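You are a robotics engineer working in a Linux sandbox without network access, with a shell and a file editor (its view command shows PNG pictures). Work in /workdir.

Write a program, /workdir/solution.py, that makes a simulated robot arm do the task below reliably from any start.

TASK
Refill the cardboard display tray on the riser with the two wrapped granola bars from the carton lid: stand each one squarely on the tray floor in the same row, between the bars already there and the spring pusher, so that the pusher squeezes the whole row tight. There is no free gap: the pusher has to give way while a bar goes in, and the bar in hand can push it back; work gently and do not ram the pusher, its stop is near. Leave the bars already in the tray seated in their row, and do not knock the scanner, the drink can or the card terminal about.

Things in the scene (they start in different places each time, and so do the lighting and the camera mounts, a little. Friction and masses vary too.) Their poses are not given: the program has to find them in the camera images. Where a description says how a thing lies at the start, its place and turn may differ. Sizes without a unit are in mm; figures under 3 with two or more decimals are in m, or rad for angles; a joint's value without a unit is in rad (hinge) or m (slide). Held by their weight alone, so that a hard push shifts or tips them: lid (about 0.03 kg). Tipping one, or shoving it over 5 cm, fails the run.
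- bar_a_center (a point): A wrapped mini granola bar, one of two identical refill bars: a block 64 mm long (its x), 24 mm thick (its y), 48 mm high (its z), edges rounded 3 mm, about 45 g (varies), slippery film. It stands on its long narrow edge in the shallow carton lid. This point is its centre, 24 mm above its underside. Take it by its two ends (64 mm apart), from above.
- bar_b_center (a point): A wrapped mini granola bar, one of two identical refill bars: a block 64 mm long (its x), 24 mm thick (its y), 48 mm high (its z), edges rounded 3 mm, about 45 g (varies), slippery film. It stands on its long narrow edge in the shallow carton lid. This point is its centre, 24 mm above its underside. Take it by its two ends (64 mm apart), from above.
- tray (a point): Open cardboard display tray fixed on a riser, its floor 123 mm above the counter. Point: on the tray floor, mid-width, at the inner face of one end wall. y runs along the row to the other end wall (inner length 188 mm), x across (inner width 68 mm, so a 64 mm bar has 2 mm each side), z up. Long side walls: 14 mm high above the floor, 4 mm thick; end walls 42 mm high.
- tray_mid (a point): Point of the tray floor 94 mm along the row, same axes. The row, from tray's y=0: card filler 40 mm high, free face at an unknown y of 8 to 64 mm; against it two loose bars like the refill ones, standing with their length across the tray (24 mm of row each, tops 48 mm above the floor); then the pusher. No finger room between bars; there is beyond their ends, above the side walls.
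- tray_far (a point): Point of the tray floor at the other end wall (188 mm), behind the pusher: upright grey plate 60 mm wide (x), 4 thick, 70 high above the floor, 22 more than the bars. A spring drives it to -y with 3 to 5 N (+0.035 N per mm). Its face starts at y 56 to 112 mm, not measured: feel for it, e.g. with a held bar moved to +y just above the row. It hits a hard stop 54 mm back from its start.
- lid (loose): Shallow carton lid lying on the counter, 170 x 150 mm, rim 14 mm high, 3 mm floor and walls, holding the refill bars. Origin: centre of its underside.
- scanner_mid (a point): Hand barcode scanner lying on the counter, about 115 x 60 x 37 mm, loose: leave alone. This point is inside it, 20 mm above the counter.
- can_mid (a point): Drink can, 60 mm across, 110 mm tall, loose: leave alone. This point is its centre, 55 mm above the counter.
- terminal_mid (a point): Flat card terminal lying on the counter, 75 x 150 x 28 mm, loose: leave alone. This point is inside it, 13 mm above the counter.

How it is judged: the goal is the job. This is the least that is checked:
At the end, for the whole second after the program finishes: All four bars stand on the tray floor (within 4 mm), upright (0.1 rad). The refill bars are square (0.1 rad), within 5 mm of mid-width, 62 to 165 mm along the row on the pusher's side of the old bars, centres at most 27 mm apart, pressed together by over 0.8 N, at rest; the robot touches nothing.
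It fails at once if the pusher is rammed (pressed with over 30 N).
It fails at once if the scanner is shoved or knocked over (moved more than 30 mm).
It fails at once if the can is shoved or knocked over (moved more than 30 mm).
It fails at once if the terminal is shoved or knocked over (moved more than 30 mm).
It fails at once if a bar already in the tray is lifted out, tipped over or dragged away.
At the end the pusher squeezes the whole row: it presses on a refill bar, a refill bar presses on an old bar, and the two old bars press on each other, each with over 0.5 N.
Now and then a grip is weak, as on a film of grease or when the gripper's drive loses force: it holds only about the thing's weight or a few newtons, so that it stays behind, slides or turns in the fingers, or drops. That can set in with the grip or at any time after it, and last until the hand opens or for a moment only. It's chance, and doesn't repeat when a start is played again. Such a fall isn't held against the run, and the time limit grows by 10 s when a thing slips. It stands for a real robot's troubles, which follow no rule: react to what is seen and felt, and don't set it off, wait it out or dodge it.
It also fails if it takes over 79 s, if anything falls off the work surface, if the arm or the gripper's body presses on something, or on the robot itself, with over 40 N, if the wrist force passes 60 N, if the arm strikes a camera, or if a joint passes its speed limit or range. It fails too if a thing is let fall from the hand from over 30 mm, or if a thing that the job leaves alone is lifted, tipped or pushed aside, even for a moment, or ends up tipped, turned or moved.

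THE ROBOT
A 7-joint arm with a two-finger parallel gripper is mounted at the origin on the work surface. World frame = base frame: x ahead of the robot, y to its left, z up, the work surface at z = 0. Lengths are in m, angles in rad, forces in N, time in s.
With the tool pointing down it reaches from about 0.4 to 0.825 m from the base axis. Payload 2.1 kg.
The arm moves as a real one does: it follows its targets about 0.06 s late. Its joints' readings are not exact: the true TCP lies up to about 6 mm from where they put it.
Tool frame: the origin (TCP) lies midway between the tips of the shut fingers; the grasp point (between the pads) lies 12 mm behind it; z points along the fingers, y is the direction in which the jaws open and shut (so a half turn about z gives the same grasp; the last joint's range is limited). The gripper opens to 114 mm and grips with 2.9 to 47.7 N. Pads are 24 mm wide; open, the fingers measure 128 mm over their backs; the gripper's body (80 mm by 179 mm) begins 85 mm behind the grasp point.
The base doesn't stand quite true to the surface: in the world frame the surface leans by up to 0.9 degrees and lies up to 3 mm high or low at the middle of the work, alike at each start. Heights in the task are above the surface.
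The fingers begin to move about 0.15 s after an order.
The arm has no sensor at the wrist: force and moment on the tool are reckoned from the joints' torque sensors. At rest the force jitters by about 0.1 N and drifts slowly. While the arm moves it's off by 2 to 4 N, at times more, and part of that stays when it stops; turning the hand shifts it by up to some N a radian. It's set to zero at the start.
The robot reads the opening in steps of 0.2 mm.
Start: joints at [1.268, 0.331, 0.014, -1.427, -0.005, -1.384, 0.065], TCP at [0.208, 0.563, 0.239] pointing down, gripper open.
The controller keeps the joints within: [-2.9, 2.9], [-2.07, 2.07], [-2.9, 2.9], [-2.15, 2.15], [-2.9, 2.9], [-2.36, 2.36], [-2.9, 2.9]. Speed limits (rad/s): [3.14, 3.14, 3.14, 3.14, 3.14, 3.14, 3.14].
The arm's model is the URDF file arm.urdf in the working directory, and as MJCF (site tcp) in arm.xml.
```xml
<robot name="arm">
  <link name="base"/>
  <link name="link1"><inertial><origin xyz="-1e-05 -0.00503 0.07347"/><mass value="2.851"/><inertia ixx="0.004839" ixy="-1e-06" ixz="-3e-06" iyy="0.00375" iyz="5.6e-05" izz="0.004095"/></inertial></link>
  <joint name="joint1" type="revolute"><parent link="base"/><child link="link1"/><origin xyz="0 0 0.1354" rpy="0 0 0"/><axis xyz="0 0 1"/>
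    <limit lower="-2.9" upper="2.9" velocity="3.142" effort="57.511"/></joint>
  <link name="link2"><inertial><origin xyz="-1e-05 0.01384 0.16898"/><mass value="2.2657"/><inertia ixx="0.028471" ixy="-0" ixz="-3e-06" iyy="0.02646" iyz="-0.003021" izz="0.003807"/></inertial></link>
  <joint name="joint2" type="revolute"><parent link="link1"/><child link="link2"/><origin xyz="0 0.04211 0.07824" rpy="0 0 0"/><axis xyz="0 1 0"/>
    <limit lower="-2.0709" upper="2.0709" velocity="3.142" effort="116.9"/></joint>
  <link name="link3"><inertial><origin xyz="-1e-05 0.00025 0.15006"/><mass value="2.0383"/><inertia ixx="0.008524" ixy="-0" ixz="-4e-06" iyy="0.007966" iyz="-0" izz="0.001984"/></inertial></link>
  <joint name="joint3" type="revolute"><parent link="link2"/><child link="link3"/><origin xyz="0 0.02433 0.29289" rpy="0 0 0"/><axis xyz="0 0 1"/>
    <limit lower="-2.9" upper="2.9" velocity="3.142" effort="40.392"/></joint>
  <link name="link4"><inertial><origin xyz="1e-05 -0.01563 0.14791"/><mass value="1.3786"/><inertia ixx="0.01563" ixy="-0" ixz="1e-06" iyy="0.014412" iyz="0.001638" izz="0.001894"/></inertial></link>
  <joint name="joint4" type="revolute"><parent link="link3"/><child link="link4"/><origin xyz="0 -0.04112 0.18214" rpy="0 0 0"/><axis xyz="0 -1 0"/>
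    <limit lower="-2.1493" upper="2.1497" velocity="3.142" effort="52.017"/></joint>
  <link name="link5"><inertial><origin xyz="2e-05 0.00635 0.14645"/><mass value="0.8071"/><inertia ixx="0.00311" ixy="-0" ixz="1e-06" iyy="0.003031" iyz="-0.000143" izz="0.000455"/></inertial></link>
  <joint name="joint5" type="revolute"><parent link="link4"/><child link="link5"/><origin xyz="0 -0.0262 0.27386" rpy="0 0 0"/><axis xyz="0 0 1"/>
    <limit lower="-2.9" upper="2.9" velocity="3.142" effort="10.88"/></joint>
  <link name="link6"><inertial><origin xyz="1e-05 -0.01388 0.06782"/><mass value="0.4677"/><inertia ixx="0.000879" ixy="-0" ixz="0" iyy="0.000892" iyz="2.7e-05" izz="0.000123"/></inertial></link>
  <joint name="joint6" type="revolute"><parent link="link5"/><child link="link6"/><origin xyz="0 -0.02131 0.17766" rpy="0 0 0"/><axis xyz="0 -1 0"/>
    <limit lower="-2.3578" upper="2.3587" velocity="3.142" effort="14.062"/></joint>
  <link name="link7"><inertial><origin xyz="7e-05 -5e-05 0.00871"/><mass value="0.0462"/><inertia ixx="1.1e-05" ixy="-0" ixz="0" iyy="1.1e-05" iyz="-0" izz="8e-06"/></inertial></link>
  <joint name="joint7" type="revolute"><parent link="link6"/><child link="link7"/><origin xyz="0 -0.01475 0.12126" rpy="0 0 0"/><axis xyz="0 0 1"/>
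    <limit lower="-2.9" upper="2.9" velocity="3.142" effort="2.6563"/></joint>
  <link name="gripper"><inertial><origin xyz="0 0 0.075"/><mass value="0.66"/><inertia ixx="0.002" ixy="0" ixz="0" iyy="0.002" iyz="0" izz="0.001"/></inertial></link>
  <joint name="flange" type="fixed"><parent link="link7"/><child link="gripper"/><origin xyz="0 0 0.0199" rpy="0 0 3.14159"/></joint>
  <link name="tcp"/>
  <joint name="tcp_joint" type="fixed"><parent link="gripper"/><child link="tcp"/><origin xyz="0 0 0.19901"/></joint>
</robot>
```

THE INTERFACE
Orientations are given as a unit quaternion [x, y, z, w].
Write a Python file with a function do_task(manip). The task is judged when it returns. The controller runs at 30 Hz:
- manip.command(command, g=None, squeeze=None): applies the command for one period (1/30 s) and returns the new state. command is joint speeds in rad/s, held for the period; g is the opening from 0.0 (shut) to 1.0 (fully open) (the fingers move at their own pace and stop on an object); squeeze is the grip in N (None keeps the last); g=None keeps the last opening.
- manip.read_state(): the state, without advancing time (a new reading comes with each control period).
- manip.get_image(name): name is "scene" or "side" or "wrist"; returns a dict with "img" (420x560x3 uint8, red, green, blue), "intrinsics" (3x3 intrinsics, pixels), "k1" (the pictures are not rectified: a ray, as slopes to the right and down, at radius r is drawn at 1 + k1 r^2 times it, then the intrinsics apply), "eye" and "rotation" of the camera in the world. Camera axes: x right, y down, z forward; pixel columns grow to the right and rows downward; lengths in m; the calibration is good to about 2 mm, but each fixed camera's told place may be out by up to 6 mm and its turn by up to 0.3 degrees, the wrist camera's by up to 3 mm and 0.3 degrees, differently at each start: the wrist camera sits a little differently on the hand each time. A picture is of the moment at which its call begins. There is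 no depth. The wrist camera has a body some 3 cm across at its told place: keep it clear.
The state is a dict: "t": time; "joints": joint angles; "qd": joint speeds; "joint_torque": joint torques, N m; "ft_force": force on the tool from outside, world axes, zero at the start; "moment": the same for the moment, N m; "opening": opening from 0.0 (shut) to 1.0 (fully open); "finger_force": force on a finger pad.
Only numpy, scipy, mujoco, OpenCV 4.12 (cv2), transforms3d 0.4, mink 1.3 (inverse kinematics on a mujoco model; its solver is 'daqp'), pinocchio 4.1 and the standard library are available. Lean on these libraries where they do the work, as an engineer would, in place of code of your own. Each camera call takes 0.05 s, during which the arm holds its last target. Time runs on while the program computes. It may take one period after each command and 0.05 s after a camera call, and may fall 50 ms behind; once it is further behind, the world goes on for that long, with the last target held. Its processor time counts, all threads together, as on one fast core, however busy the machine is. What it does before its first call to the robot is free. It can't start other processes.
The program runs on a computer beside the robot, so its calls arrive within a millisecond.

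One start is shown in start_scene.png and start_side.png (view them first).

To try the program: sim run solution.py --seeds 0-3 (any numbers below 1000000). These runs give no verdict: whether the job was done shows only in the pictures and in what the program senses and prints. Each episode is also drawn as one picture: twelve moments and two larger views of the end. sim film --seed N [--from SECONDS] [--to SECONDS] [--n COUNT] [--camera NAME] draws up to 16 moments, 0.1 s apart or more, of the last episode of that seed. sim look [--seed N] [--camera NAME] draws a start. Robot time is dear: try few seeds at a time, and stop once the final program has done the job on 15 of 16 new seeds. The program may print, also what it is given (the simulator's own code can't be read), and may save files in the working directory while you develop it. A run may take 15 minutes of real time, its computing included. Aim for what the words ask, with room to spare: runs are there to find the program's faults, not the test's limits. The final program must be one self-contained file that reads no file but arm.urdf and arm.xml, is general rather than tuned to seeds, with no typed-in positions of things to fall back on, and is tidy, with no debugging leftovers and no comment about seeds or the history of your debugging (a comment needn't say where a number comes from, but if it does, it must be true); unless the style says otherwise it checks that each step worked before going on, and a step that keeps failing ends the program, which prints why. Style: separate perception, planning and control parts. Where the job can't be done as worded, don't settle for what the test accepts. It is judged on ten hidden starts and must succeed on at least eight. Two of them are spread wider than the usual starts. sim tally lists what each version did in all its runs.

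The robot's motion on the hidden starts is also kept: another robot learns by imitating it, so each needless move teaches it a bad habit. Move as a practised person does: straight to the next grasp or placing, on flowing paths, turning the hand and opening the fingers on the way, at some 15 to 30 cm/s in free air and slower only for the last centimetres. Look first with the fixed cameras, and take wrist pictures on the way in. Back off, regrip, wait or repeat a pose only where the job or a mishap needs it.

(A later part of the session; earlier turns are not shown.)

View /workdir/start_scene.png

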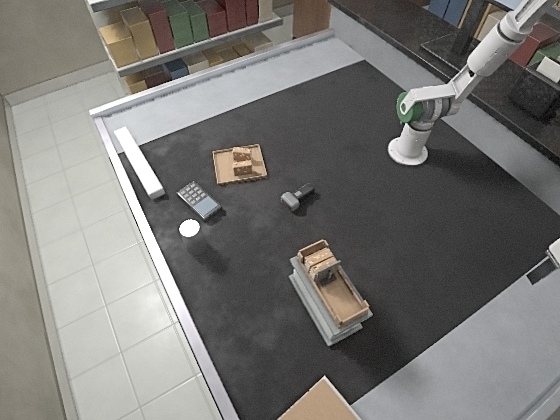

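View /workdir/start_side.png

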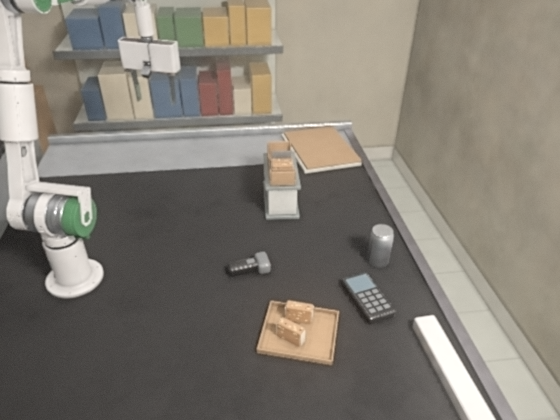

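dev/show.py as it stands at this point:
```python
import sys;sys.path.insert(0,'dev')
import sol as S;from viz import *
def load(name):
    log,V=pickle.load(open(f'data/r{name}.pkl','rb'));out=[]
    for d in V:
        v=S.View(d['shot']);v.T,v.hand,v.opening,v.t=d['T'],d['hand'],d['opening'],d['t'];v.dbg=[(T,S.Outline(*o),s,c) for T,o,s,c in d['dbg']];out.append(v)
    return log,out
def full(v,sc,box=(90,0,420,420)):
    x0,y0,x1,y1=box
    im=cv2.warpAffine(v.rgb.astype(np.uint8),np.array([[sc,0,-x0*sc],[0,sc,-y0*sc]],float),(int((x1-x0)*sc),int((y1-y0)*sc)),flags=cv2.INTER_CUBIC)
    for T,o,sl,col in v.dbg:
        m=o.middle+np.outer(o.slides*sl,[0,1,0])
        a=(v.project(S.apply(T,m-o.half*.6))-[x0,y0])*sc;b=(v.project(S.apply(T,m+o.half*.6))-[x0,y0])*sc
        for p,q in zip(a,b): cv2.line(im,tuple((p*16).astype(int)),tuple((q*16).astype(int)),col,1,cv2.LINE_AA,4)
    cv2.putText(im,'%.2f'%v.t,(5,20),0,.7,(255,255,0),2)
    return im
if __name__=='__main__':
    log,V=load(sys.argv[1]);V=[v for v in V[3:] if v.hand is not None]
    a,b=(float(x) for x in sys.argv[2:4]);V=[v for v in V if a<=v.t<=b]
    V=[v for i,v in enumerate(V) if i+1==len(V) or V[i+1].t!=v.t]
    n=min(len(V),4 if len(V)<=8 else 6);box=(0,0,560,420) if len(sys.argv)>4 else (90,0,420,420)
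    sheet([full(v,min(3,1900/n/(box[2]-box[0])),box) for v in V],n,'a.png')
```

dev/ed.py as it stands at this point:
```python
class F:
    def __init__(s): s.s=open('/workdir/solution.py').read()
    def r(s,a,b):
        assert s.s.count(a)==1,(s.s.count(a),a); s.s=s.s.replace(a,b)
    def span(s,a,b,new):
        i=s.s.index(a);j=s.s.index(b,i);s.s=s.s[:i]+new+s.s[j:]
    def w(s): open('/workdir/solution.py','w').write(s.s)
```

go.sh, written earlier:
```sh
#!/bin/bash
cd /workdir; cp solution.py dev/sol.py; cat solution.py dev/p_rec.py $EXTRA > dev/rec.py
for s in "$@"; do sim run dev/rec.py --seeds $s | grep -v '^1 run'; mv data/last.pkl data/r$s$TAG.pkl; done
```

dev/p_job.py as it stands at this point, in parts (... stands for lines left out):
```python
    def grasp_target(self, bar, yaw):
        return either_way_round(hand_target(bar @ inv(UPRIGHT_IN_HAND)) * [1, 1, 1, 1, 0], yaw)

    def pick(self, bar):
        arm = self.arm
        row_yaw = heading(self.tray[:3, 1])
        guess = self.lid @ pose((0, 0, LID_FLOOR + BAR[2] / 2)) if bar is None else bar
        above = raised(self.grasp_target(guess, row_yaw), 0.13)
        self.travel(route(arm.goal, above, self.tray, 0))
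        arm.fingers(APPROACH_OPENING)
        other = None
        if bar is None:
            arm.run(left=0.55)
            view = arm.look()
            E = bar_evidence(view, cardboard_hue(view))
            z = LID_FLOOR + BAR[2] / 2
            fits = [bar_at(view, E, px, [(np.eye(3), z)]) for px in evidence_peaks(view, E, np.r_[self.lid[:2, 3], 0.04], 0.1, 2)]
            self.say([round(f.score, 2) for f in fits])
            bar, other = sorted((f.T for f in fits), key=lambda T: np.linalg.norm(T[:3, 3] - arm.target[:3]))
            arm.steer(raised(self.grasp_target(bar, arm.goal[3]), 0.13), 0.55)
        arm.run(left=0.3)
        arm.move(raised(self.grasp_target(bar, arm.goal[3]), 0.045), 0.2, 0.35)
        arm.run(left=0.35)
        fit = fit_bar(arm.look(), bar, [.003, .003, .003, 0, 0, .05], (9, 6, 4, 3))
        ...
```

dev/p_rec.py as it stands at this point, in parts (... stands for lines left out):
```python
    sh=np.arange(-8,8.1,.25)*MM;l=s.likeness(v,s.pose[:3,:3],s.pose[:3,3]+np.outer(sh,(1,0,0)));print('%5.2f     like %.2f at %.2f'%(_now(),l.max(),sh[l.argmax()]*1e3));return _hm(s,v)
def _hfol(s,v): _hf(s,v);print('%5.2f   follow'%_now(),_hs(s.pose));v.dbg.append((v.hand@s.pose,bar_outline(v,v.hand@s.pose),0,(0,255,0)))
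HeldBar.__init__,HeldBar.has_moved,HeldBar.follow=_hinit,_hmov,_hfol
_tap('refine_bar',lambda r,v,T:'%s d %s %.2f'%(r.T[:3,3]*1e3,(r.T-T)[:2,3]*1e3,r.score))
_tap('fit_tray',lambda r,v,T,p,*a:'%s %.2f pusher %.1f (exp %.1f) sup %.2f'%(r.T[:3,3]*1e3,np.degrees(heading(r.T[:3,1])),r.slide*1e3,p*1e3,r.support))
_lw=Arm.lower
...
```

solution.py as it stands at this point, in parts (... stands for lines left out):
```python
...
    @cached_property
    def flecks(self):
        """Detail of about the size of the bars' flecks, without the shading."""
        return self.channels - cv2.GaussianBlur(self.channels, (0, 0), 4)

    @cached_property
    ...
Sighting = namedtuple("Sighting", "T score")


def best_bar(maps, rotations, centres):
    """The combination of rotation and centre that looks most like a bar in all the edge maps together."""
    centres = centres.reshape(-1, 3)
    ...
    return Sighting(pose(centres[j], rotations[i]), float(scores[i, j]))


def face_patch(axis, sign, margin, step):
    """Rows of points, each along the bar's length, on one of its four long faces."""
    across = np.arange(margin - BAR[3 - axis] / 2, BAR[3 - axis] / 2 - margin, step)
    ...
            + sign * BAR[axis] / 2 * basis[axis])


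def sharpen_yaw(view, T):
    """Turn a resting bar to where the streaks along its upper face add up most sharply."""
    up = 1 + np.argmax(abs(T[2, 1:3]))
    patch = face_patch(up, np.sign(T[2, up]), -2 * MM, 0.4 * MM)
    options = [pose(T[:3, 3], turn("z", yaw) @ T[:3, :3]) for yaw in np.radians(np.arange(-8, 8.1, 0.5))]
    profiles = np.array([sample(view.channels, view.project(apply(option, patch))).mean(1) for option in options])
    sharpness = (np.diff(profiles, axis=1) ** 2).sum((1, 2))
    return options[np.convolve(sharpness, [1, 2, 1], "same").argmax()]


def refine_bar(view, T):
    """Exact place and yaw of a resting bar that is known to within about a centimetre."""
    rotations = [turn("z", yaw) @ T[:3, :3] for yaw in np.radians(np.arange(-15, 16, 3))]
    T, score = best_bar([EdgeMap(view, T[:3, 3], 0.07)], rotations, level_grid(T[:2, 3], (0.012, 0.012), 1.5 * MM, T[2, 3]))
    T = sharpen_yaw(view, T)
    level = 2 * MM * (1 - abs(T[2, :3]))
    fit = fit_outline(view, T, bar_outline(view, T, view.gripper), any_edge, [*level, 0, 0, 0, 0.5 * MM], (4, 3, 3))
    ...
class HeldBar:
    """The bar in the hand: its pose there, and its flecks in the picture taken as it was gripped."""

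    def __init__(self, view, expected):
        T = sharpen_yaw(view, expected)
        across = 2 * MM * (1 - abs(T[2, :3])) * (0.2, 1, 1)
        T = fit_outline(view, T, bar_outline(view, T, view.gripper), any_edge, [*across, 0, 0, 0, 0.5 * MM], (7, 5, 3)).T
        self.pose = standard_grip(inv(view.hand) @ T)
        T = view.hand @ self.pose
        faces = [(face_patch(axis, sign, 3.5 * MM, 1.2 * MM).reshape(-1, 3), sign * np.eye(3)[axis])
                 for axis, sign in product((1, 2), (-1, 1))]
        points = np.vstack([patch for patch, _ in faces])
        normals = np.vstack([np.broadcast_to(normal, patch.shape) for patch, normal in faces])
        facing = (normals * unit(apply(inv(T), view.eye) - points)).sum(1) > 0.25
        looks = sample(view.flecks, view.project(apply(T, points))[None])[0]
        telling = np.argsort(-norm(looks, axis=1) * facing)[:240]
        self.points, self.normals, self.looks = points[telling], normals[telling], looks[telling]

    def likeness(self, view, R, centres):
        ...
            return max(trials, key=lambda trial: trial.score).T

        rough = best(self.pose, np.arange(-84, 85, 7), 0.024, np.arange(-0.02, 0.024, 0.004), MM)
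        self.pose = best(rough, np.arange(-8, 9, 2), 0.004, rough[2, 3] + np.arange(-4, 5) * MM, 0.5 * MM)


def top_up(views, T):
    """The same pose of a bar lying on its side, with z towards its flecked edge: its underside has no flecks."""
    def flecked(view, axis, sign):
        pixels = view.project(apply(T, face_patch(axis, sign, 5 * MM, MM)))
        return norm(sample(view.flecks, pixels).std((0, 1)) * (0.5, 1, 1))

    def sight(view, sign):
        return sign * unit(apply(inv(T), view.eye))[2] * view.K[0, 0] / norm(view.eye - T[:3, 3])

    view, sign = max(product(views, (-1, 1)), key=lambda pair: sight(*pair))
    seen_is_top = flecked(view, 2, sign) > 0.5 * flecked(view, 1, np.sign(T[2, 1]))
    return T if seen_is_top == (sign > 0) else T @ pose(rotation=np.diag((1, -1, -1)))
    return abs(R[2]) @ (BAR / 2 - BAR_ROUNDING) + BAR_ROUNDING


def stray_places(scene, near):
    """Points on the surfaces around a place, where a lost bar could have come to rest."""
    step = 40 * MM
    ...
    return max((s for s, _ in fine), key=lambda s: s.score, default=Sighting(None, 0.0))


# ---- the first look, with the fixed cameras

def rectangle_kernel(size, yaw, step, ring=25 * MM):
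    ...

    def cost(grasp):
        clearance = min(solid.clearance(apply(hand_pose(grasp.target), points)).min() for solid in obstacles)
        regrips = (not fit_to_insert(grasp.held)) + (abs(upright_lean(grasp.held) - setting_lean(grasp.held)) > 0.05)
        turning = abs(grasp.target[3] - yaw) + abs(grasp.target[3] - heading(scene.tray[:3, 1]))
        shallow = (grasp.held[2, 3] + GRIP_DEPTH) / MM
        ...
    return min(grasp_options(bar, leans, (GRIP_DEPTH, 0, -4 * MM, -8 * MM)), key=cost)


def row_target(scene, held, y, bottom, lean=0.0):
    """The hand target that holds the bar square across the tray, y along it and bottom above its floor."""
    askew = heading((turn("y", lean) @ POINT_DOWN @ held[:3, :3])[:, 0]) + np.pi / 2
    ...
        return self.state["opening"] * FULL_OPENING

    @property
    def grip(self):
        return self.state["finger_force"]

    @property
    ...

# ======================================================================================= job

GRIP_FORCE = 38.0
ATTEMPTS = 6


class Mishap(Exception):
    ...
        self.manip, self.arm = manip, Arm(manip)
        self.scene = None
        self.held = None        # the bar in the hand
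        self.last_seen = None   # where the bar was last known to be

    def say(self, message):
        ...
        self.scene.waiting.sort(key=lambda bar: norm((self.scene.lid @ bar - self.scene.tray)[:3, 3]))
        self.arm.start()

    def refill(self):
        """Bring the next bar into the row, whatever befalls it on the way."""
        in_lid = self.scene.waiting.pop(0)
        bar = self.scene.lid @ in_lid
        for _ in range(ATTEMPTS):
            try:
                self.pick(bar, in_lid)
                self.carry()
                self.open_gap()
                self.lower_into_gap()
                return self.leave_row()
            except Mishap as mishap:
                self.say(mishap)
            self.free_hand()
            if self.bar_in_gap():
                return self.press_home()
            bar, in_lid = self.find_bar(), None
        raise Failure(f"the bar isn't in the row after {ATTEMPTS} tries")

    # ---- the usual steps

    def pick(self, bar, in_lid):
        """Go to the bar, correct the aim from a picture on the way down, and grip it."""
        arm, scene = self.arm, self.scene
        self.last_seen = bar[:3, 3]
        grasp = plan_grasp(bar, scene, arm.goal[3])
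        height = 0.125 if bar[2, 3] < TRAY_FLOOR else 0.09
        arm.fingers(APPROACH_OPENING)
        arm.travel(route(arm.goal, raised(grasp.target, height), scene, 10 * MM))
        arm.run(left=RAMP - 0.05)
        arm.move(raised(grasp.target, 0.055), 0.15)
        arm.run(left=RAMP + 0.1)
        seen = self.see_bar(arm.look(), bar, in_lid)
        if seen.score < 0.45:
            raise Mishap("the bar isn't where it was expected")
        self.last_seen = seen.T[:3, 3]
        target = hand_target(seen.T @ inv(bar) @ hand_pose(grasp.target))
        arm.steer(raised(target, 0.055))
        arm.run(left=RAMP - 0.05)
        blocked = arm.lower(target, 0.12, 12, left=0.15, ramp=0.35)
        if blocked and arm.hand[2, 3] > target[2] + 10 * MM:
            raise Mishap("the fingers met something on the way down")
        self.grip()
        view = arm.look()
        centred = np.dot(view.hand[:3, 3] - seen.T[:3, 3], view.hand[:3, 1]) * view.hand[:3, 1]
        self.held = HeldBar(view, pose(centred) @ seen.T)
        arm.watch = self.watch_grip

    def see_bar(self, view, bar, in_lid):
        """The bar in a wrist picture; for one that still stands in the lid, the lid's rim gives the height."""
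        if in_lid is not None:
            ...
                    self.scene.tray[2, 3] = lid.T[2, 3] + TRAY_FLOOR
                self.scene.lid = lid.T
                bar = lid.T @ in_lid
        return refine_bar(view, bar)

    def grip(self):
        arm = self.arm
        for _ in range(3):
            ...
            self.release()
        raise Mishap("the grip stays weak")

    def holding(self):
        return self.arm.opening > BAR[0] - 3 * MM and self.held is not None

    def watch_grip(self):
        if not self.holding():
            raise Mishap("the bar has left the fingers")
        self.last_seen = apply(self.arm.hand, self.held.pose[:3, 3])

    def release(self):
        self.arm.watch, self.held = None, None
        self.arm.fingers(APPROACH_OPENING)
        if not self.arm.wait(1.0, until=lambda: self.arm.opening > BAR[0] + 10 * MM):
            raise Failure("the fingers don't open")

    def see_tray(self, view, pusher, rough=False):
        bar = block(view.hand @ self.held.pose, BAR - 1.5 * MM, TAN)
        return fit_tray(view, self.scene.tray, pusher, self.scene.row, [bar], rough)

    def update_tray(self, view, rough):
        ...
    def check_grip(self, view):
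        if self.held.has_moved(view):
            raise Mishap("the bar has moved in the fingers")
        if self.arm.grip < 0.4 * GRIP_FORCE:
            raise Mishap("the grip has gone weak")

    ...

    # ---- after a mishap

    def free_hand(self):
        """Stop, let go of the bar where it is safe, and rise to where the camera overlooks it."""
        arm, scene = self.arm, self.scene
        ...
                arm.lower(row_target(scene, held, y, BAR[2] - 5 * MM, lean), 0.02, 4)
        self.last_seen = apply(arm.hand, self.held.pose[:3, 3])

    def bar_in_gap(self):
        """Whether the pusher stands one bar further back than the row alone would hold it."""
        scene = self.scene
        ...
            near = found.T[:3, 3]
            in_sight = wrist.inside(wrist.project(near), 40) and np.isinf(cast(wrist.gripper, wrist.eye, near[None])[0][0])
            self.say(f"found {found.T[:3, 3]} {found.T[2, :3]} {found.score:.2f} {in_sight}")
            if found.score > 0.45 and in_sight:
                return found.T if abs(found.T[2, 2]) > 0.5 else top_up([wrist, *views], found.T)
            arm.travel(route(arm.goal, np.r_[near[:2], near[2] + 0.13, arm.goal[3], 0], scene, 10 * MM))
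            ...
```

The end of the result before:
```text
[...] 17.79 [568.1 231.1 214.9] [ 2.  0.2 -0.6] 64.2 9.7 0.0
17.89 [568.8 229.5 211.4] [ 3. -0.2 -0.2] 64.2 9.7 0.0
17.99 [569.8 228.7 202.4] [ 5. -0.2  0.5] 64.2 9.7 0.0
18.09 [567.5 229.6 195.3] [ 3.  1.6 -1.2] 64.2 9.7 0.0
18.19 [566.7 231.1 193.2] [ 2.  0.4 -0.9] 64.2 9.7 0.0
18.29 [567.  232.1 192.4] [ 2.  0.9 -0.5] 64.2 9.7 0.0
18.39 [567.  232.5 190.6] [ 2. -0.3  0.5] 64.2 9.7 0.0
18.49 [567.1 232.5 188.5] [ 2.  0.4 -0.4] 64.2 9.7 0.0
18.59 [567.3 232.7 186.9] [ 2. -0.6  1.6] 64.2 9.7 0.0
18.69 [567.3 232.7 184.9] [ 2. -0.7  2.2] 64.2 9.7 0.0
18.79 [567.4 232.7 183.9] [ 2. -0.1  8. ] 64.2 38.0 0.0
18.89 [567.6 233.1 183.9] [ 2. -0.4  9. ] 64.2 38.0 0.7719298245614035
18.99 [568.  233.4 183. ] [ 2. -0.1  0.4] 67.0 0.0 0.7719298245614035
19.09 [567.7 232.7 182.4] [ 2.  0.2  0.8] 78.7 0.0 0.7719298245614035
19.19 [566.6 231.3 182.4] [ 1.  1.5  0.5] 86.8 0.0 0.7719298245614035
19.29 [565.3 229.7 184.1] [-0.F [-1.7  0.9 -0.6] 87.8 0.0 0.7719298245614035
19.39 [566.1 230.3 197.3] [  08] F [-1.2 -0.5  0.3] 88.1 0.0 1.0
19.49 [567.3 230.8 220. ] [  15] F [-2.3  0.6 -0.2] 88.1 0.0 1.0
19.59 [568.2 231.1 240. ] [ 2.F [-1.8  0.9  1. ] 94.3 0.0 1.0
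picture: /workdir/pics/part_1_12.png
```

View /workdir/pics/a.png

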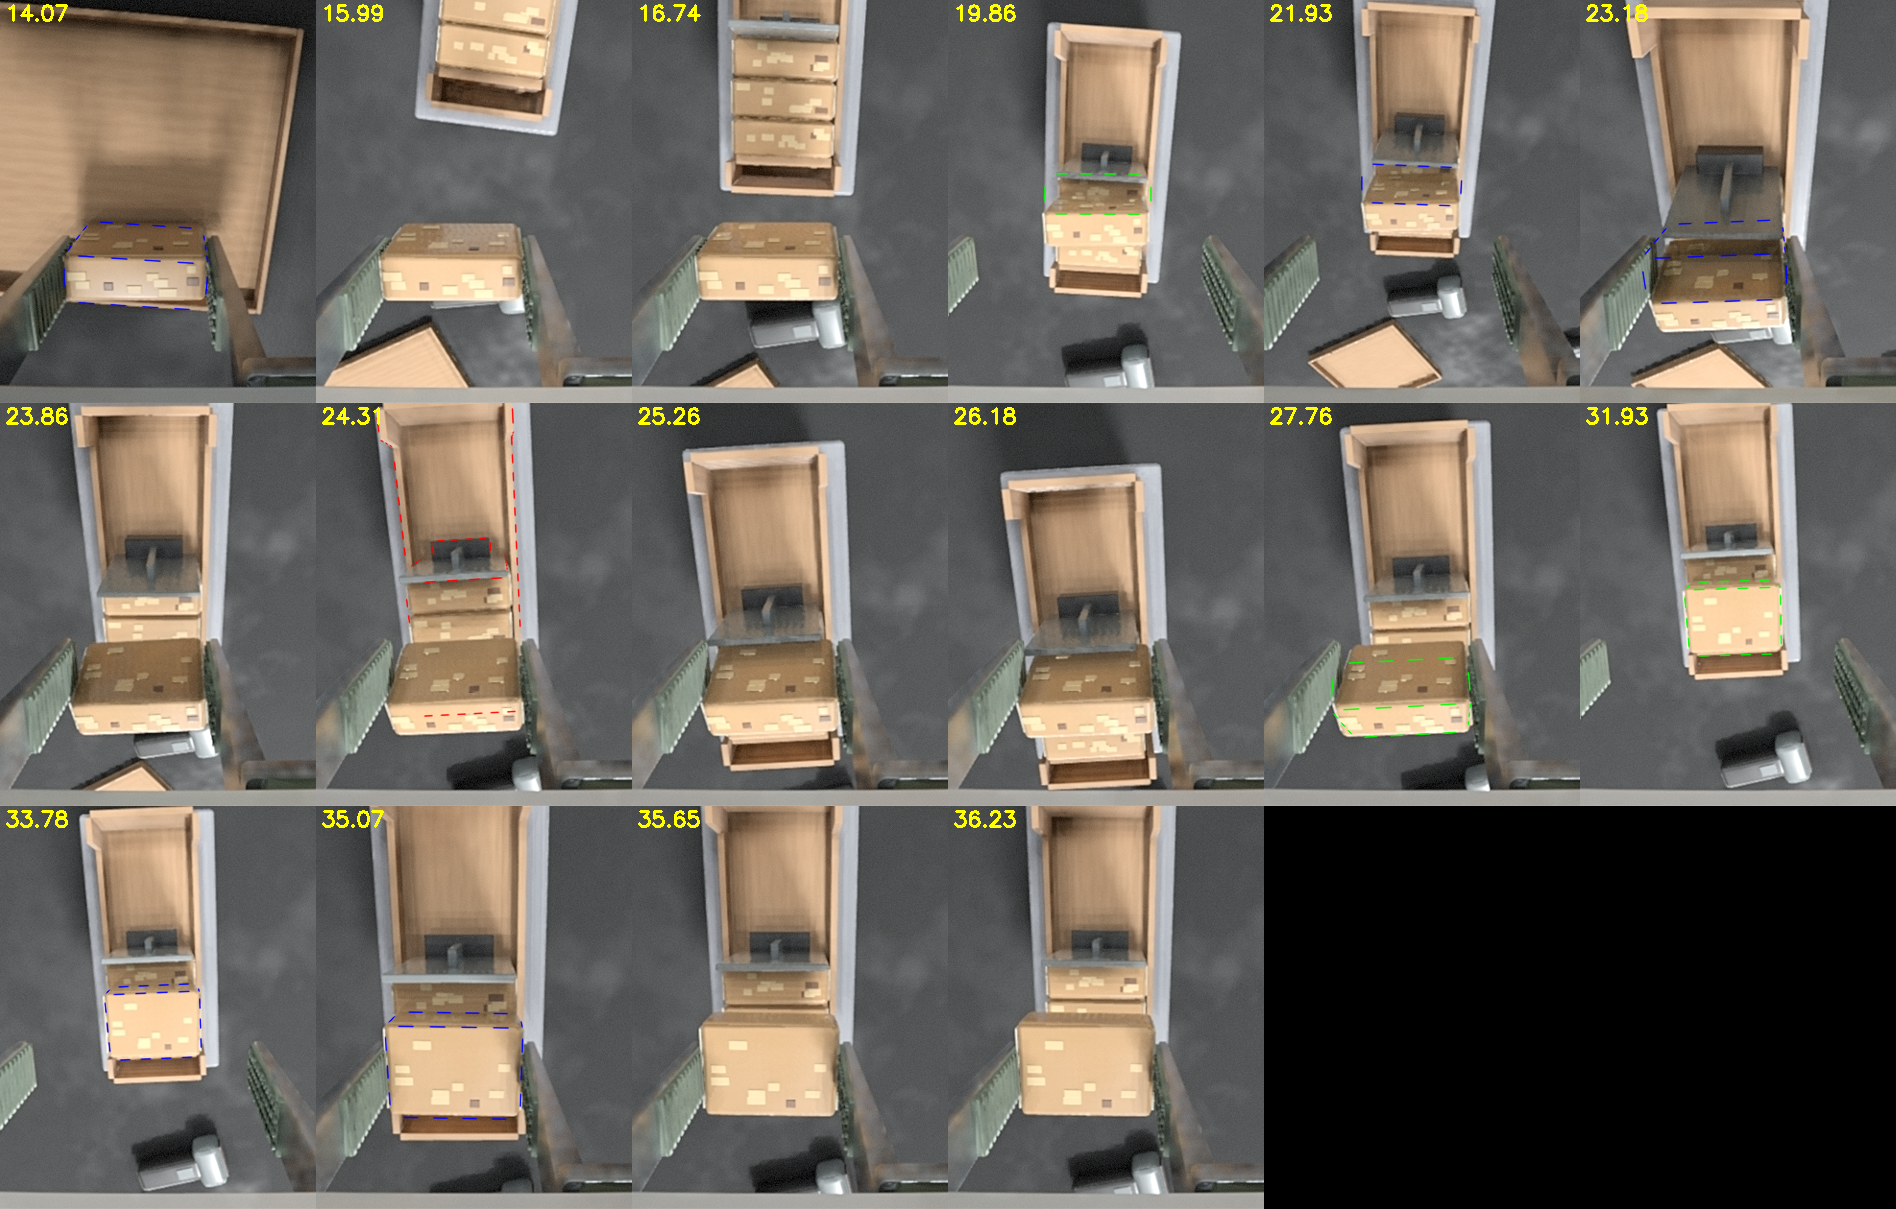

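```bash
cd /workdir; python dev/show.py 12 38 62; cp pics/a.png pics/b.png; cat > dev/t13.py <<'E'
import sys,time;sys.path.insert(0,'dev')
from show import *
ims=[]
for name in sys.argv[1:]:
  log,V=load(name);notes=pickle.load(open(f'data/r{name}.pkl','rb'))[1][0]['notes']
  for idx,sc,near in notes:
    views=[V[i] for i in idx];scene=S.Scene(sc['tray'],float(sc['pusher']),sc['lid'],list(sc['waiting']),int(sc['row']))
    t=time.process_time();r=S.find_stray_bar(views,scene,near)
    if r.T is None: print(name,views[0].t,None);continue
    print(name,'%.1f'%views[0].t,r.T[:3,3]*1e3,r.T[2,:3].round(2),round(r.score,2),round(time.process_time()-t,2))
    for v in views:
        hw=100 if v.hand is not None else 40
        ims.append(crop(S,v,r.T[:3,3],(hw,hw),105/hw,[(r.T,S.bar_outline(v,r.T),0,(0,255,0))]))
sheet(ims,9,'a.png')
E
python dev/t13.py 12
```

View /workdir/pics/a.png

View /workdir/pics/b.png

```text
12 19.9 [571.3799 247.6509 190.7448] [0.   0.34 0.94] 0.83 1.23
12 31.9 [565.1182 214.6459 177.0369] [0. 1. 0.] 0.96 1.29
12 38.9 [567.1182 231.6459 177.0369] [0. 1. 0.] 0.96 1.23
12 45.4 [568.6389 233.7853 177.0369] [0. 1. 0.] 0.93 1.26
12 52.2 [561.6389 190.7853 190.8486] [0.   0.34 0.94] 0.95 1.24
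12 61.2 [563.6396 198.7115 189.8385] [0. 0. 1.] 0.88 1.28
```

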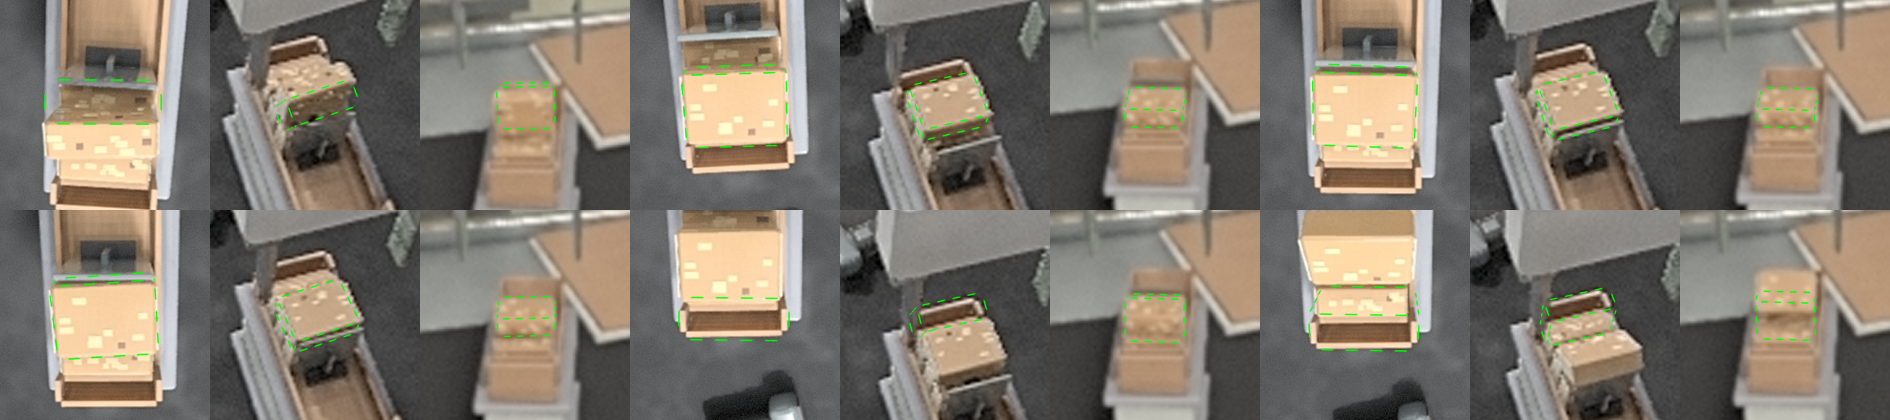

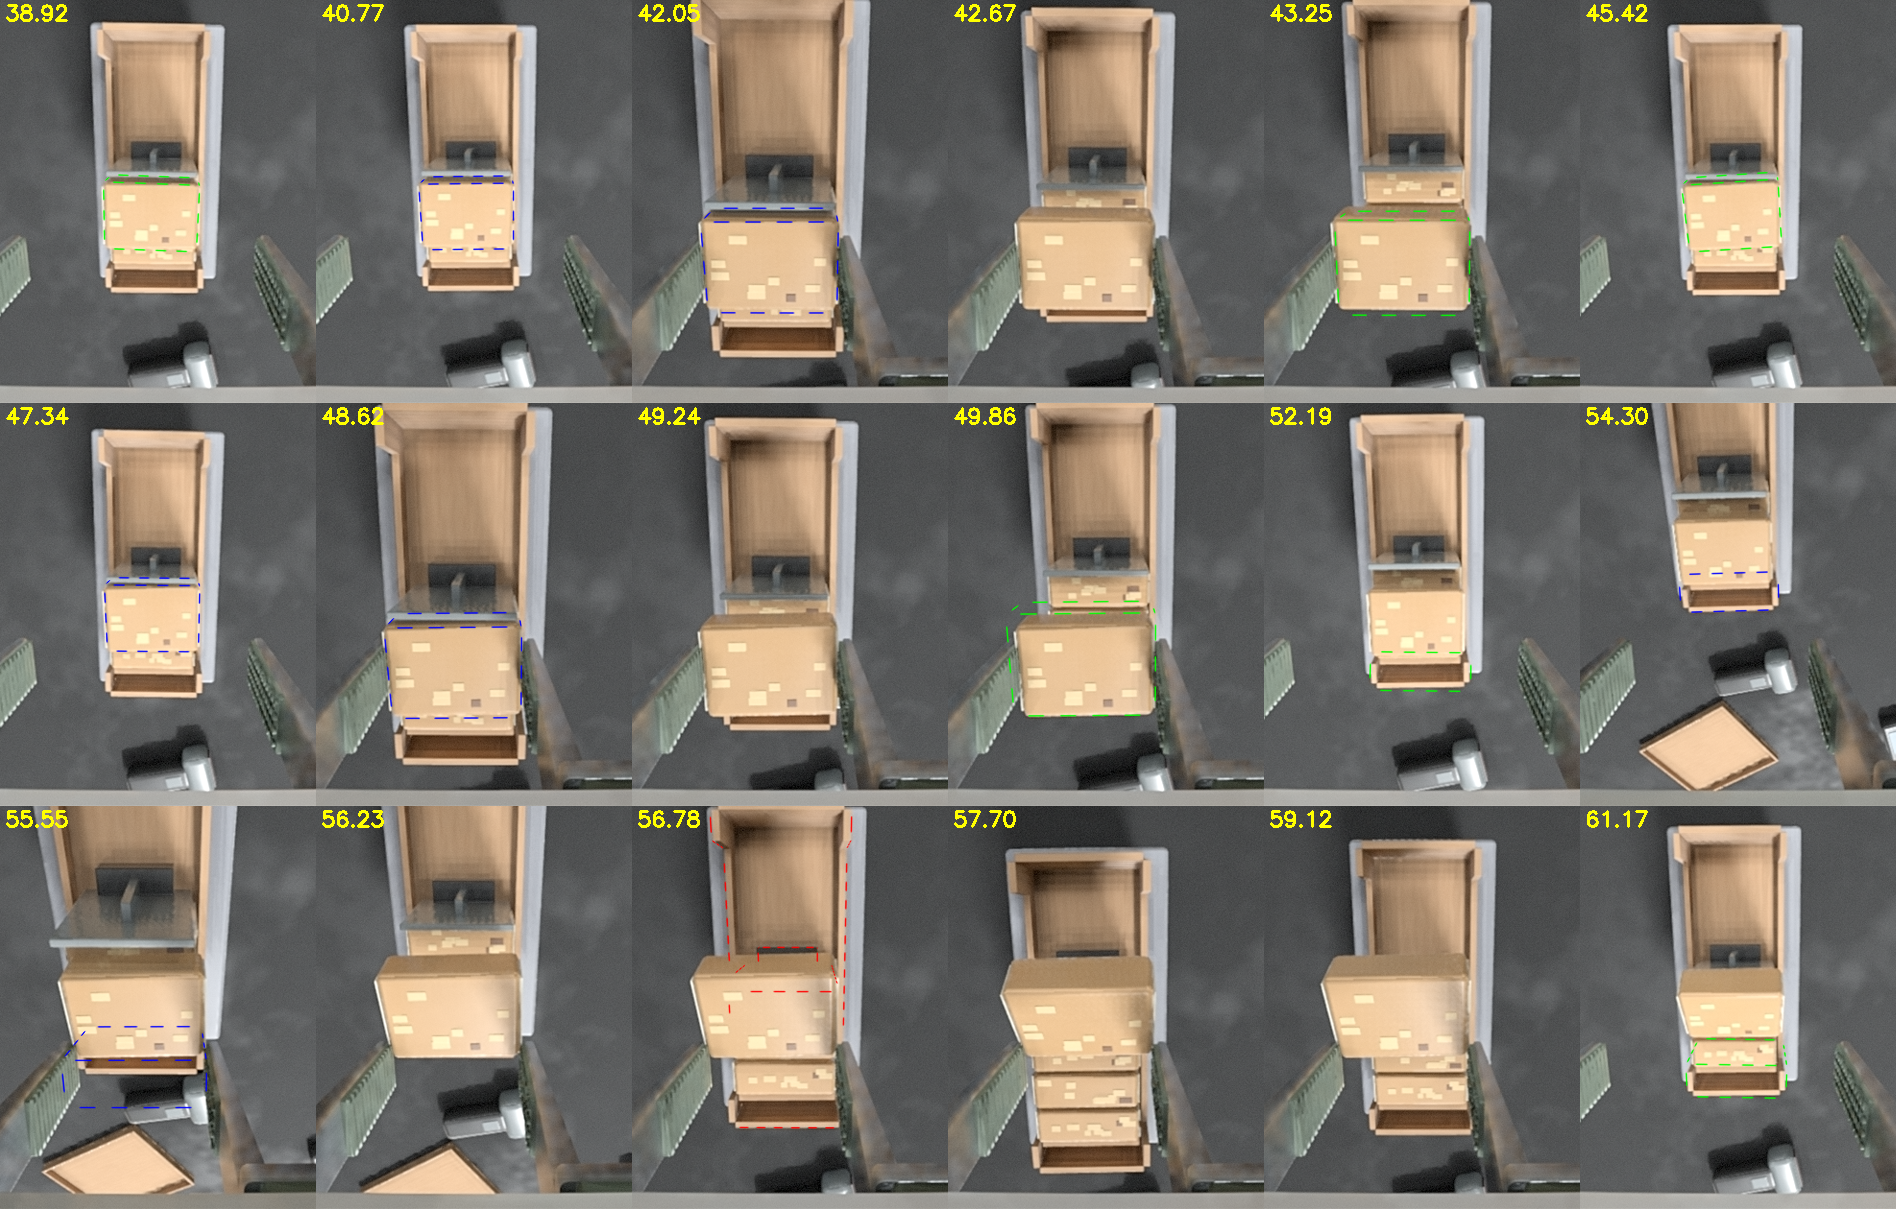

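```bash
cd /workdir; python - <<'E'
import sys;sys.path.insert(0,'dev');from ed import F
f=F()
f.r("        return self.channels - cv2.GaussianBlur(self.channels, (0, 0), 4)","        return np.tanh((self.channels - cv2.GaussianBlur(self.channels, (0, 0), 4)) / 20)")
f.span("def best_bar","def face_patch",'''def best_bars(maps, rotations, centres, count=1):
    """The rotations and centres, some way apart, that look most like a bar in all the edge maps together."""
    centres = centres.reshape(-1, 3)
    scores = np.array([np.mean([edges.bar_scores(R, centres) for edges in maps], axis=0) for R in rotations])
    found = []
    for _ in range(count):
        i, j = np.unravel_index(scores.argmax(), scores.shape)
        found.append(Sighting(pose(centres[j], rotations[i]), float(scores[i, j])))
        scores[:, norm(centres - centres[j], axis=1) < 8 * MM] = -1
    return found


''')
f.r("T, score = best_bar([EdgeMap(view, T[:3, 3], 0.07)], rotations, level_grid(T[:2, 3], (0.012, 0.012), 1.5 * MM, T[2, 3]))\n    T = sharpen_yaw(view, T)",
"centres = level_grid(T[:2, 3], (reach, reach), 1.5 * MM, T[2, 3])\n    T, score = best_bars([EdgeMap(view, T[:3, 3], 0.07)], rotations, centres)[0]\n    T = sharpen_yaw(view, T, -2 * MM, 0.14)")
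f.r('''def refine_bar(view, T):
    """Exact place and yaw of a resting bar that is known to within about a centimetre."""''','''def refine_bar(view, T, reach):
    """Exact place and yaw of a resting bar whose place is known to within reach."""''')
f.r("def sharpen_yaw(view, T):","def sharpen_yaw(view, T, margin, limit):")
f.r("np.sign(T[2, up]), -2 * MM, 0.4 * MM)","np.sign(T[2, up]), margin, 0.4 * MM)")
f.r("np.radians(np.arange(-8, 8.1, 0.5))]","np.linspace(-limit, limit, 33)]")
f.span("    def __init__(self, view, expected):","        T = view.hand @ self.pose\n",'''    def __init__(self, view, expected):
        """The pads centre the bar; how askew it is shows in the opening, which way in the picture."""
        along = view.hand[:3, 1]
        centre = expected[:3, 3] + along * np.dot(view.hand[:3, 3] - expected[:3, 3], along)
        squared = turn("z", wrap(2 * (heading(along) - heading(expected[:3, 0]))) / 2) @ expected[:3, :3]
        askew = max(view.opening - BAR[0], 0.2 * MM) / (BAR[1] - 2 * BAR_ROUNDING)
        T = sharpen_yaw(view, pose(centre, squared), MM, askew)
        across = 2 * MM * (1 - abs(T[2, :3])) * (0.2, 1, 1)
        T = fit_outline(view, T, bar_outline(view, T, view.gripper), any_edge, [*across, 0, 0, 0, 0.5 * MM], (7, 5, 3)).T
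        self.pose = standard_grip(inv(view.hand) @ T)
''')
f.r('''.sum(1) > 0.25
        looks = sample(view.flecks, view.project(apply(T, points))[None])[0]
        telling = np.argsort(-norm(looks, axis=1) * facing)[:240]
''','''.sum(1) > 0.33
        looks = sample(view.flecks, view.project(apply(T, points))[None])[0]
        telling = np.argsort(-norm(looks, axis=1) * facing)[:400]
''')
f.r("face_patch(axis, sign, 3.5 * MM, 1.2 * MM)","face_patch(axis, sign, 4.5 * MM, MM)")
f.r('''        self.pose = best(rough, np.arange(-8, 9, 2), 0.004, rough[2, 3] + np.arange(-4, 5) * MM, 0.5 * MM)
''','''        self.pose = best(rough, np.arange(-8, 9, 2), 0.004, rough[2, 3] + np.arange(-4, 5) * MM, 0.5 * MM)

    def recognise(self, view, expected):
        """The bar's pose after it was set down at about the expected one, or None if it isn't there."""
        trials = []
        for yaw, rise in product(np.radians(np.arange(-6, 7, 2)), (-3 * MM, 0, 3 * MM)):
            T = pose(expected[:3, 3], turn("z", yaw) @ expected[:3, :3])
            centres = level_grid(T[:2, 3], (0.012, 0.012), MM, T[2, 3] + rise).reshape(-1, 3)
            scores = self.likeness(view, view.hand[:3, :3].T @ T[:3, :3], apply(inv(view.hand), centres))
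            trials.append(Sighting(pose(centres[scores.argmax()], T[:3, :3]), scores.max()))
        best = max(trials, key=lambda trial: trial.score)
        return best.T if best.score > 0.42 else None
''')
f.span("def stray_places","# ---- the first look",'''def patchiness(view, T):
    """How much the colour changes from row to row on a supposed bar's faces; a real bar's are even but for flecks."""
    sight, total, area = apply(inv(T), view.eye), 0.0, 1e-9
    for axis, sign in product((1, 2), (-1, 1)):
        facing = (sign * sight[axis] - BAR[axis] / 2) / norm(sight)
        if facing > 0.2:
            rows = np.median(np.log(sample(view.smooth, view.project(apply(T, face_patch(axis, sign, 4 * MM, MM)))) + 10), axis=1)
            total += facing * BAR[3 - axis] * np.ptp(rows[:, 0]) + facing * BAR[3 - axis] * np.ptp(rows[:, 0] - rows[:, 2])
            area += facing * BAR[3 - axis]
    return total / area


def stray_places(scene, near):
    """Points on the surfaces around a place where a lost bar could have come to rest: on the counter, and on the tray."""
    step = 40 * MM
    ground = level_grid(near[:2], (0.24, 0.24), step, scene.lid[2, 3]).reshape(-1, 3)
    ground = ground[riser_solid(scene.tray).clearance(ground) > -10 * MM]
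    ground[lid_solid(scene.lid).clearance(ground) < MM, 2] += LID_FLOOR
    start = scene.pusher - scene.row * BAR[1]
    tray = [(0, y, BAR[2]) for y in np.arange(scene.pusher - 0.025, start - 0.02, -step)]
    tray += [(0, y, 0) for y in (*np.arange(scene.pusher + 0.04, TRAY_LENGTH, step), *np.arange(0.025, start - 0.01, step))]
    tray = apply(scene.tray, tray)
    return ground, tray[norm((tray - near)[:, :2], axis=1) < 0.15]


def find_stray_bar(views, scene, near):
    """A bar that stands, lies or leans somewhere around a place; the wrist picture is the first of the views."""
    ground, tray = stray_places(scene, near)
    around = ground[:, None] + level_grid((0, 0), (0.02, 0.02), 0.01, 0.02).reshape(-1, 3)
    tan = np.array([sample(view.tanness, view.project(around)) * view.inside(view.project(around)) for view in views])
    ground = ground[np.sort(tan, axis=0)[-2].max(1) > 0.7]
    maps = [EdgeMap(view, near, 0.35) for view in views]
    taken = [*scene.waiting_solids(8 * MM), scene.filled_tray()]

    def plausibility(T, score):
        spots = apply(T, EdgeMap.FACE_SPOTS * BAR / 4)
        tan = np.median([sample(view.tanness, view.project(spots)[None]).mean() for view in views])
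        free = all(solid.clearance(spots).min() > 0 for solid in taken)
        leaning = 0.1 < abs(T[2, 2]) < 0.99
        return free * score * min(1, tan + 0.2) - 0.4 * min(patchiness(views[0], T), 0.8) - 0.08 * leaning

    def sightings(place, pitch, yaws, reach, step, count):
        lean = turn("x", pitch)
        centres = level_grid(place, (reach, reach), step, place[2] + resting_height(lean))
        return [(Sighting(T, plausibility(T, score)), place[2], pitch)
                for T, score in best_bars(maps, [turn("z", yaw) @ lean for yaw in yaws], centres, count)]

    level, slants = (0, np.pi / 2), np.radians([-65, -45, -25, 25, 45, 65])
    all_round, row_yaws = np.arange(12) * np.pi / 12, heading(scene.tray[:3, 0]) + np.radians([-12, 0, 12])
    rough = []
    for place, pitch, yaws in [*product([*ground, *tray], level, [all_round]), *product(tray, slants, [row_yaws])]:
        rough += sightings(place, pitch, yaws, 0.021, 3 * MM, 4)
    fine = []
    for (T, _), z, pitch in sorted(rough, key=lambda trial: -trial[0].score)[:10]:
        fine += sightings(np.r_[T[:2, 3], z], pitch, heading(T[:3, 0]) + np.radians(np.arange(-9, 10, 3)), 0.004, MM, 1)
    return max((trial[0] for trial in fine), key=lambda sighting: sighting.score, default=Sighting(None, 0.0))


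''')
f.r("regrips = (not fit_to_insert(grasp.held)) + (abs(upright_lean(grasp.held) - setting_lean(grasp.held)) > 0.05)",
    "regrips = sum([not fit_to_insert(grasp.held), abs(upright_lean(grasp.held) - setting_lean(grasp.held)) > 0.05])")
f.span("def row_target","def route",'''def holding_target(held, spot, yaw, lean=0.0):
    """The hand target that holds the bar with its underside on a spot and its length square to the yaw."""
    askew = heading((turn("y", lean) @ POINT_DOWN @ held[:3, :3])[:, 0]) + np.pi / 2
    R = hand_pose([0, 0, 0, yaw - askew, lean])[:3, :3]
    centre = spot + (0, 0, resting_height(R @ held[:3, :3]))
    return hand_target(pose(centre - R @ held[:3, 3], R))


def row_target(scene, held, y, bottom):
    """The hand target that holds the bar square across the tray, y along it and bottom above its floor."""
    return holding_target(held, apply(scene.tray, (0, y, bottom)), heading(scene.tray[:3, 1]))


def settled(bar, z):
    """The pose that a bar comes to when it is let go on a surface at height z."""
    quarters = np.round(np.arctan2(bar[2, 1], bar[2, 2]) / (np.pi / 2))
    R = turn("z", heading(bar[:3, 0])) @ turn("x", quarters * np.pi / 2)
    return pose((*bar[:2, 3], z + resting_height(R)), R)


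''')
f.span("    def refill","    def see_bar",'''    def refill(self):
        """Bring the next bar into the row, whatever befalls it on the way."""
        in_lid = self.scene.waiting.pop(0)
        bar, at_hand = self.scene.lid @ in_lid, False
        for _ in range(ATTEMPTS):
            try:
                self.pick(bar if at_hand else self.approach(bar, in_lid))
                self.carry()
                self.open_gap()
                self.lower_into_gap()
                return self.leave_row()
            except Mishap as mishap:
                self.say(mishap)
            in_lid, bar = None, self.let_go()
            at_hand = bar is not None
            if not at_hand:
                self.overlook()
                if self.bar_in_gap():
                    return self.press_home()
                bar = self.find_bar()
        raise Failure(f"the bar isn't in the row after {ATTEMPTS} tries")

    # ---- the usual steps

    def approach(self, bar, in_lid):
        """Bring the fingers down round the bar, correcting the aim from a picture on the way; returns the bar's pose."""
        arm, scene = self.arm, self.scene
        self.last_seen = bar[:3, 3]
        grasp = plan_grasp(bar, scene, arm.goal[3])
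        height = 0.125 if bar[2, 3] < TRAY_FLOOR else 0.09
        arm.fingers(APPROACH_OPENING)
        arm.travel(route(arm.goal, raised(grasp.target, height), scene, 10 * MM))
        arm.run(left=RAMP - 0.05)
        arm.move(raised(grasp.target, 0.055), 0.15)
        arm.run(left=RAMP + 0.1)
        seen = self.see_bar(arm.look(), bar, in_lid)
        if seen.score < 0.45:
            raise Mishap("the bar isn't where it was expected")
        target = hand_target(seen.T @ inv(bar) @ hand_pose(grasp.target))
        arm.steer(raised(target, 0.055))
        arm.run(left=RAMP - 0.05)
        if arm.lower(target, 0.12, 12, left=0.15, ramp=0.35) and arm.hand[2, 3] > target[2] + 8 * MM:
            raise Mishap("the fingers met something on the way down")
        return seen.T

''')
f.r("        return refine_bar(view, bar)","        return refine_bar(view, bar, 6 * MM if in_lid is None else 12 * MM)")
f.span("    def grip(self):\n        arm = self.arm","    def holding",'''    def pick(self, bar):
        """Close the fingers on the bar, and note how it sits in them."""
        arm = self.arm
        self.picked_at, self.last_seen = bar, bar[:3, 3]
        for _ in range(3):
            arm.fingers(0.0, GRIP_FORCE)
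            arm.wait(1.2, until=lambda: (arm.grip > 0.3 and arm.opening < BAR[0] + 4 * MM) or arm.opening < BAR[0] - 4 * MM)
            firm = arm.wait(0.25, until=lambda: arm.grip > 0.7 * GRIP_FORCE)
            if not -0.4 * MM < arm.opening - BAR[0] < 5 * MM:
                raise Mishap("the fingers didn't close on the bar's ends")
            if firm:
                self.held = HeldBar(arm.look(), bar)
                arm.watch = self.watch_grip
                return
            self.say("the grip feels weak: gripping again")
            self.release()
        raise Mishap("the grip stays weak")

''')
f.span("    def watch_grip","    def release",'''    def watch_grip(self):
        """A weak grip is acted on at once where the bar can be set down close by."""
        if not self.holding():
            raise Mishap("the bar has left the fingers")
        self.last_seen = apply(self.arm.hand, self.held.pose[:3, 3])
        _, y, z = self.scene.in_tray(self.last_seen)
        over_row = y > 0 and BAR[2] * 1.5 < z < BAR[2] * 1.5 + 15 * MM
        if self.arm.grip < WEAK_GRIP and (over_row or self.just_lifted()):
            raise Mishap("the grip has gone weak")

    def just_lifted(self):
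        return self.picked_at[2, 3] < TRAY_FLOOR and norm((self.last_seen - self.picked_at[:3, 3])[:2]) < 0.04

''')
f.r("if self.arm.grip < 0.4 * GRIP_FORCE:","if self.arm.grip < WEAK_GRIP:")
f.r("GRIP_FORCE = 38.0\n","GRIP_FORCE = 38.0\nWEAK_GRIP = 18.0\n")
f.r("        self.last_seen = None ","        self.picked_at = None   # the pose it was picked up from\n        self.last_seen = None ")
f.span("    def free_hand","    def bar_in_gap",'''    def let_go(self):
        """Stop and free the hand. A bar still in it is set down, in the best case so that the fingers can
        take it afresh at once: then its pose is returned."""
        arm, scene = self.arm, self.scene
        arm.watch = None
        arm.brake(0.1 + norm(arm.velocity[:3]))
        arm.run()
        held, surface = self.held, None
        if self.holding():
            _, y, z = self.bar_in_tray()
            if self.just_lifted() and abs(upright_lean(held.pose)) < 0.1:
                surface = self.set_down(self.picked_at[:3, 3] - (0, 0, BAR[2] / 2), arm.goal[3])
            elif z > BAR[2] * 1.5 - 15 * MM or y < 0:
                self.back_off()
                surface = self.set_down(apply(scene.tray, (0, scene.pusher - BAR[1] - 4 * MM, BAR[2])), heading(scene.tray[:3, 1]))
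        if surface is not None:
            bar = settled(arm.hand @ held.pose, surface)
            self.last_seen = bar[:3, 3]
        self.release()
        arm.trimming = True
        if surface is None or bar[2, 2] < 0.9:
            return None
        arm.move(plan_grasp(bar, scene, arm.goal[3]).target, 0.1, 0.3)
        arm.run()
        bar = held.recognise(arm.look(), bar)
        if bar is not None:
            arm.steer(plan_grasp(bar, scene, arm.goal[3]).target, 0.2)
            arm.run(left=0.1)
        return bar

    def back_off(self):
        """Let the pusher come gently back to the row, and lift the bar clear."""
        arm, scene = self.arm, self.scene
        if self.bar_in_tray()[1] > scene.pusher - BAR[1]:
            clear = row_target(scene, self.held.pose, scene.pusher - BAR[1], BAR[2] + ROW_CLEARANCE)
            if clear[2] > arm.goal[2] + 2 * MM:
                arm.move(np.r_[arm.goal[:2], clear[2:]], 0.05, 0.2)
                arm.run(left=0.05)
            arm.move(np.r_[clear[:2], arm.goal[2:]], 0.05, 0.25)
            arm.run(left=0.2)
        arm.trimming = True
        arm.move(np.r_[arm.goal[:2], max(arm.goal[2], scene.tray[2, 3] + 0.095), arm.goal[3:]], 0.1, 0.25)
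        arm.run()

    def set_down(self, spot, yaw):
        """Stand the held bar on a spot, leaning the hand as the bar has turned in it; the spot's height, or None if it fell."""
        arm = self.arm
        view = arm.look()
        if self.holding() and self.held.has_moved(view):
            self.held.follow(view)
        target = holding_target(self.held.pose, spot, yaw, setting_lean(self.held.pose))
        aside = norm((target - arm.goal)[:2]) > 0.02 or abs(target[4] - arm.goal[4]) > 0.2
        if aside and self.holding():
            arm.move(raised(target, 0.03), 0.15)
            arm.run(left=0.15, until=lambda: not self.holding())
        if self.holding() and not arm.lower(raised(target, 6 * MM), 0.1, 9, left=0.15):
            arm.lower(raised(target, -6 * MM), 0.02, 4)
        return spot[2] if self.holding() else None

    def overlook(self):
        """Rise to where the wrist camera overlooks the place of the mishap."""
        arm, scene = self.arm, self.scene
        over_tray = riser_solid(scene.tray).clearance(np.r_[arm.goal[:2], TRAY_FLOOR / 2]) < 0.06
        height = scene.tray[2, 3] + 0.135 if over_tray else 0.15
        arm.brake(0.2)
        arm.move(np.r_[arm.goal[:2], max(height, arm.goal[2]), arm.goal[3], 0], 0.2)
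        arm.run(left=RAMP)
        arm.fingers(FULL_OPENING)
        arm.run()
        arm.wait(0.1)

''')
f.r("if found.score > 0.45 and in_sight","if found.score > 0.35 and in_sight")
f.w()
s=open('dev/p_rec.py').read()
s=s.replace("lambda r,v,T:'%s d","lambda r,v,T,_:'%s d")
s+='''
_hr=HeldBar.recognise
def _hrec(s,v,e):
    r=_hr(s,v,e);print('%5.2f   recognise'%_now(),None if r is None else ((r-e)[:3,3]*1e3,s.likeness(v,v.hand[:3,:3].T@r[:3,:3],apply(inv(v.hand),r[None,:3,3]))));return r
HeldBar.recognise=_hrec
'''
open('dev/p_rec.py','w').write(s)
E
dev/go.sh; python dev/t13.py 12
```

View /workdir/pics/a.png

```text
12 19.9 [567.0304 232.9308 188.9331] [0. 0. 1.] 0.75 1.41
12 31.9 [565.7484 215.9308 177.0369] [0. 1. 0.] 0.93 1.45
12 38.9 [566.7484 231.9308 177.0369] [0. 1. 0.] 0.93 1.45
12 45.4 [568.7484 233.9308 177.0369] [0. 1. 0.] 0.91 1.48
12 52.2 [565.7484 220.9308 177.0369] [0. 1. 0.] 0.91 1.5
12 61.2 [569.7496 230.8568 191.6745] [ 0.   -0.42  0.91] 0.82 1.57
```

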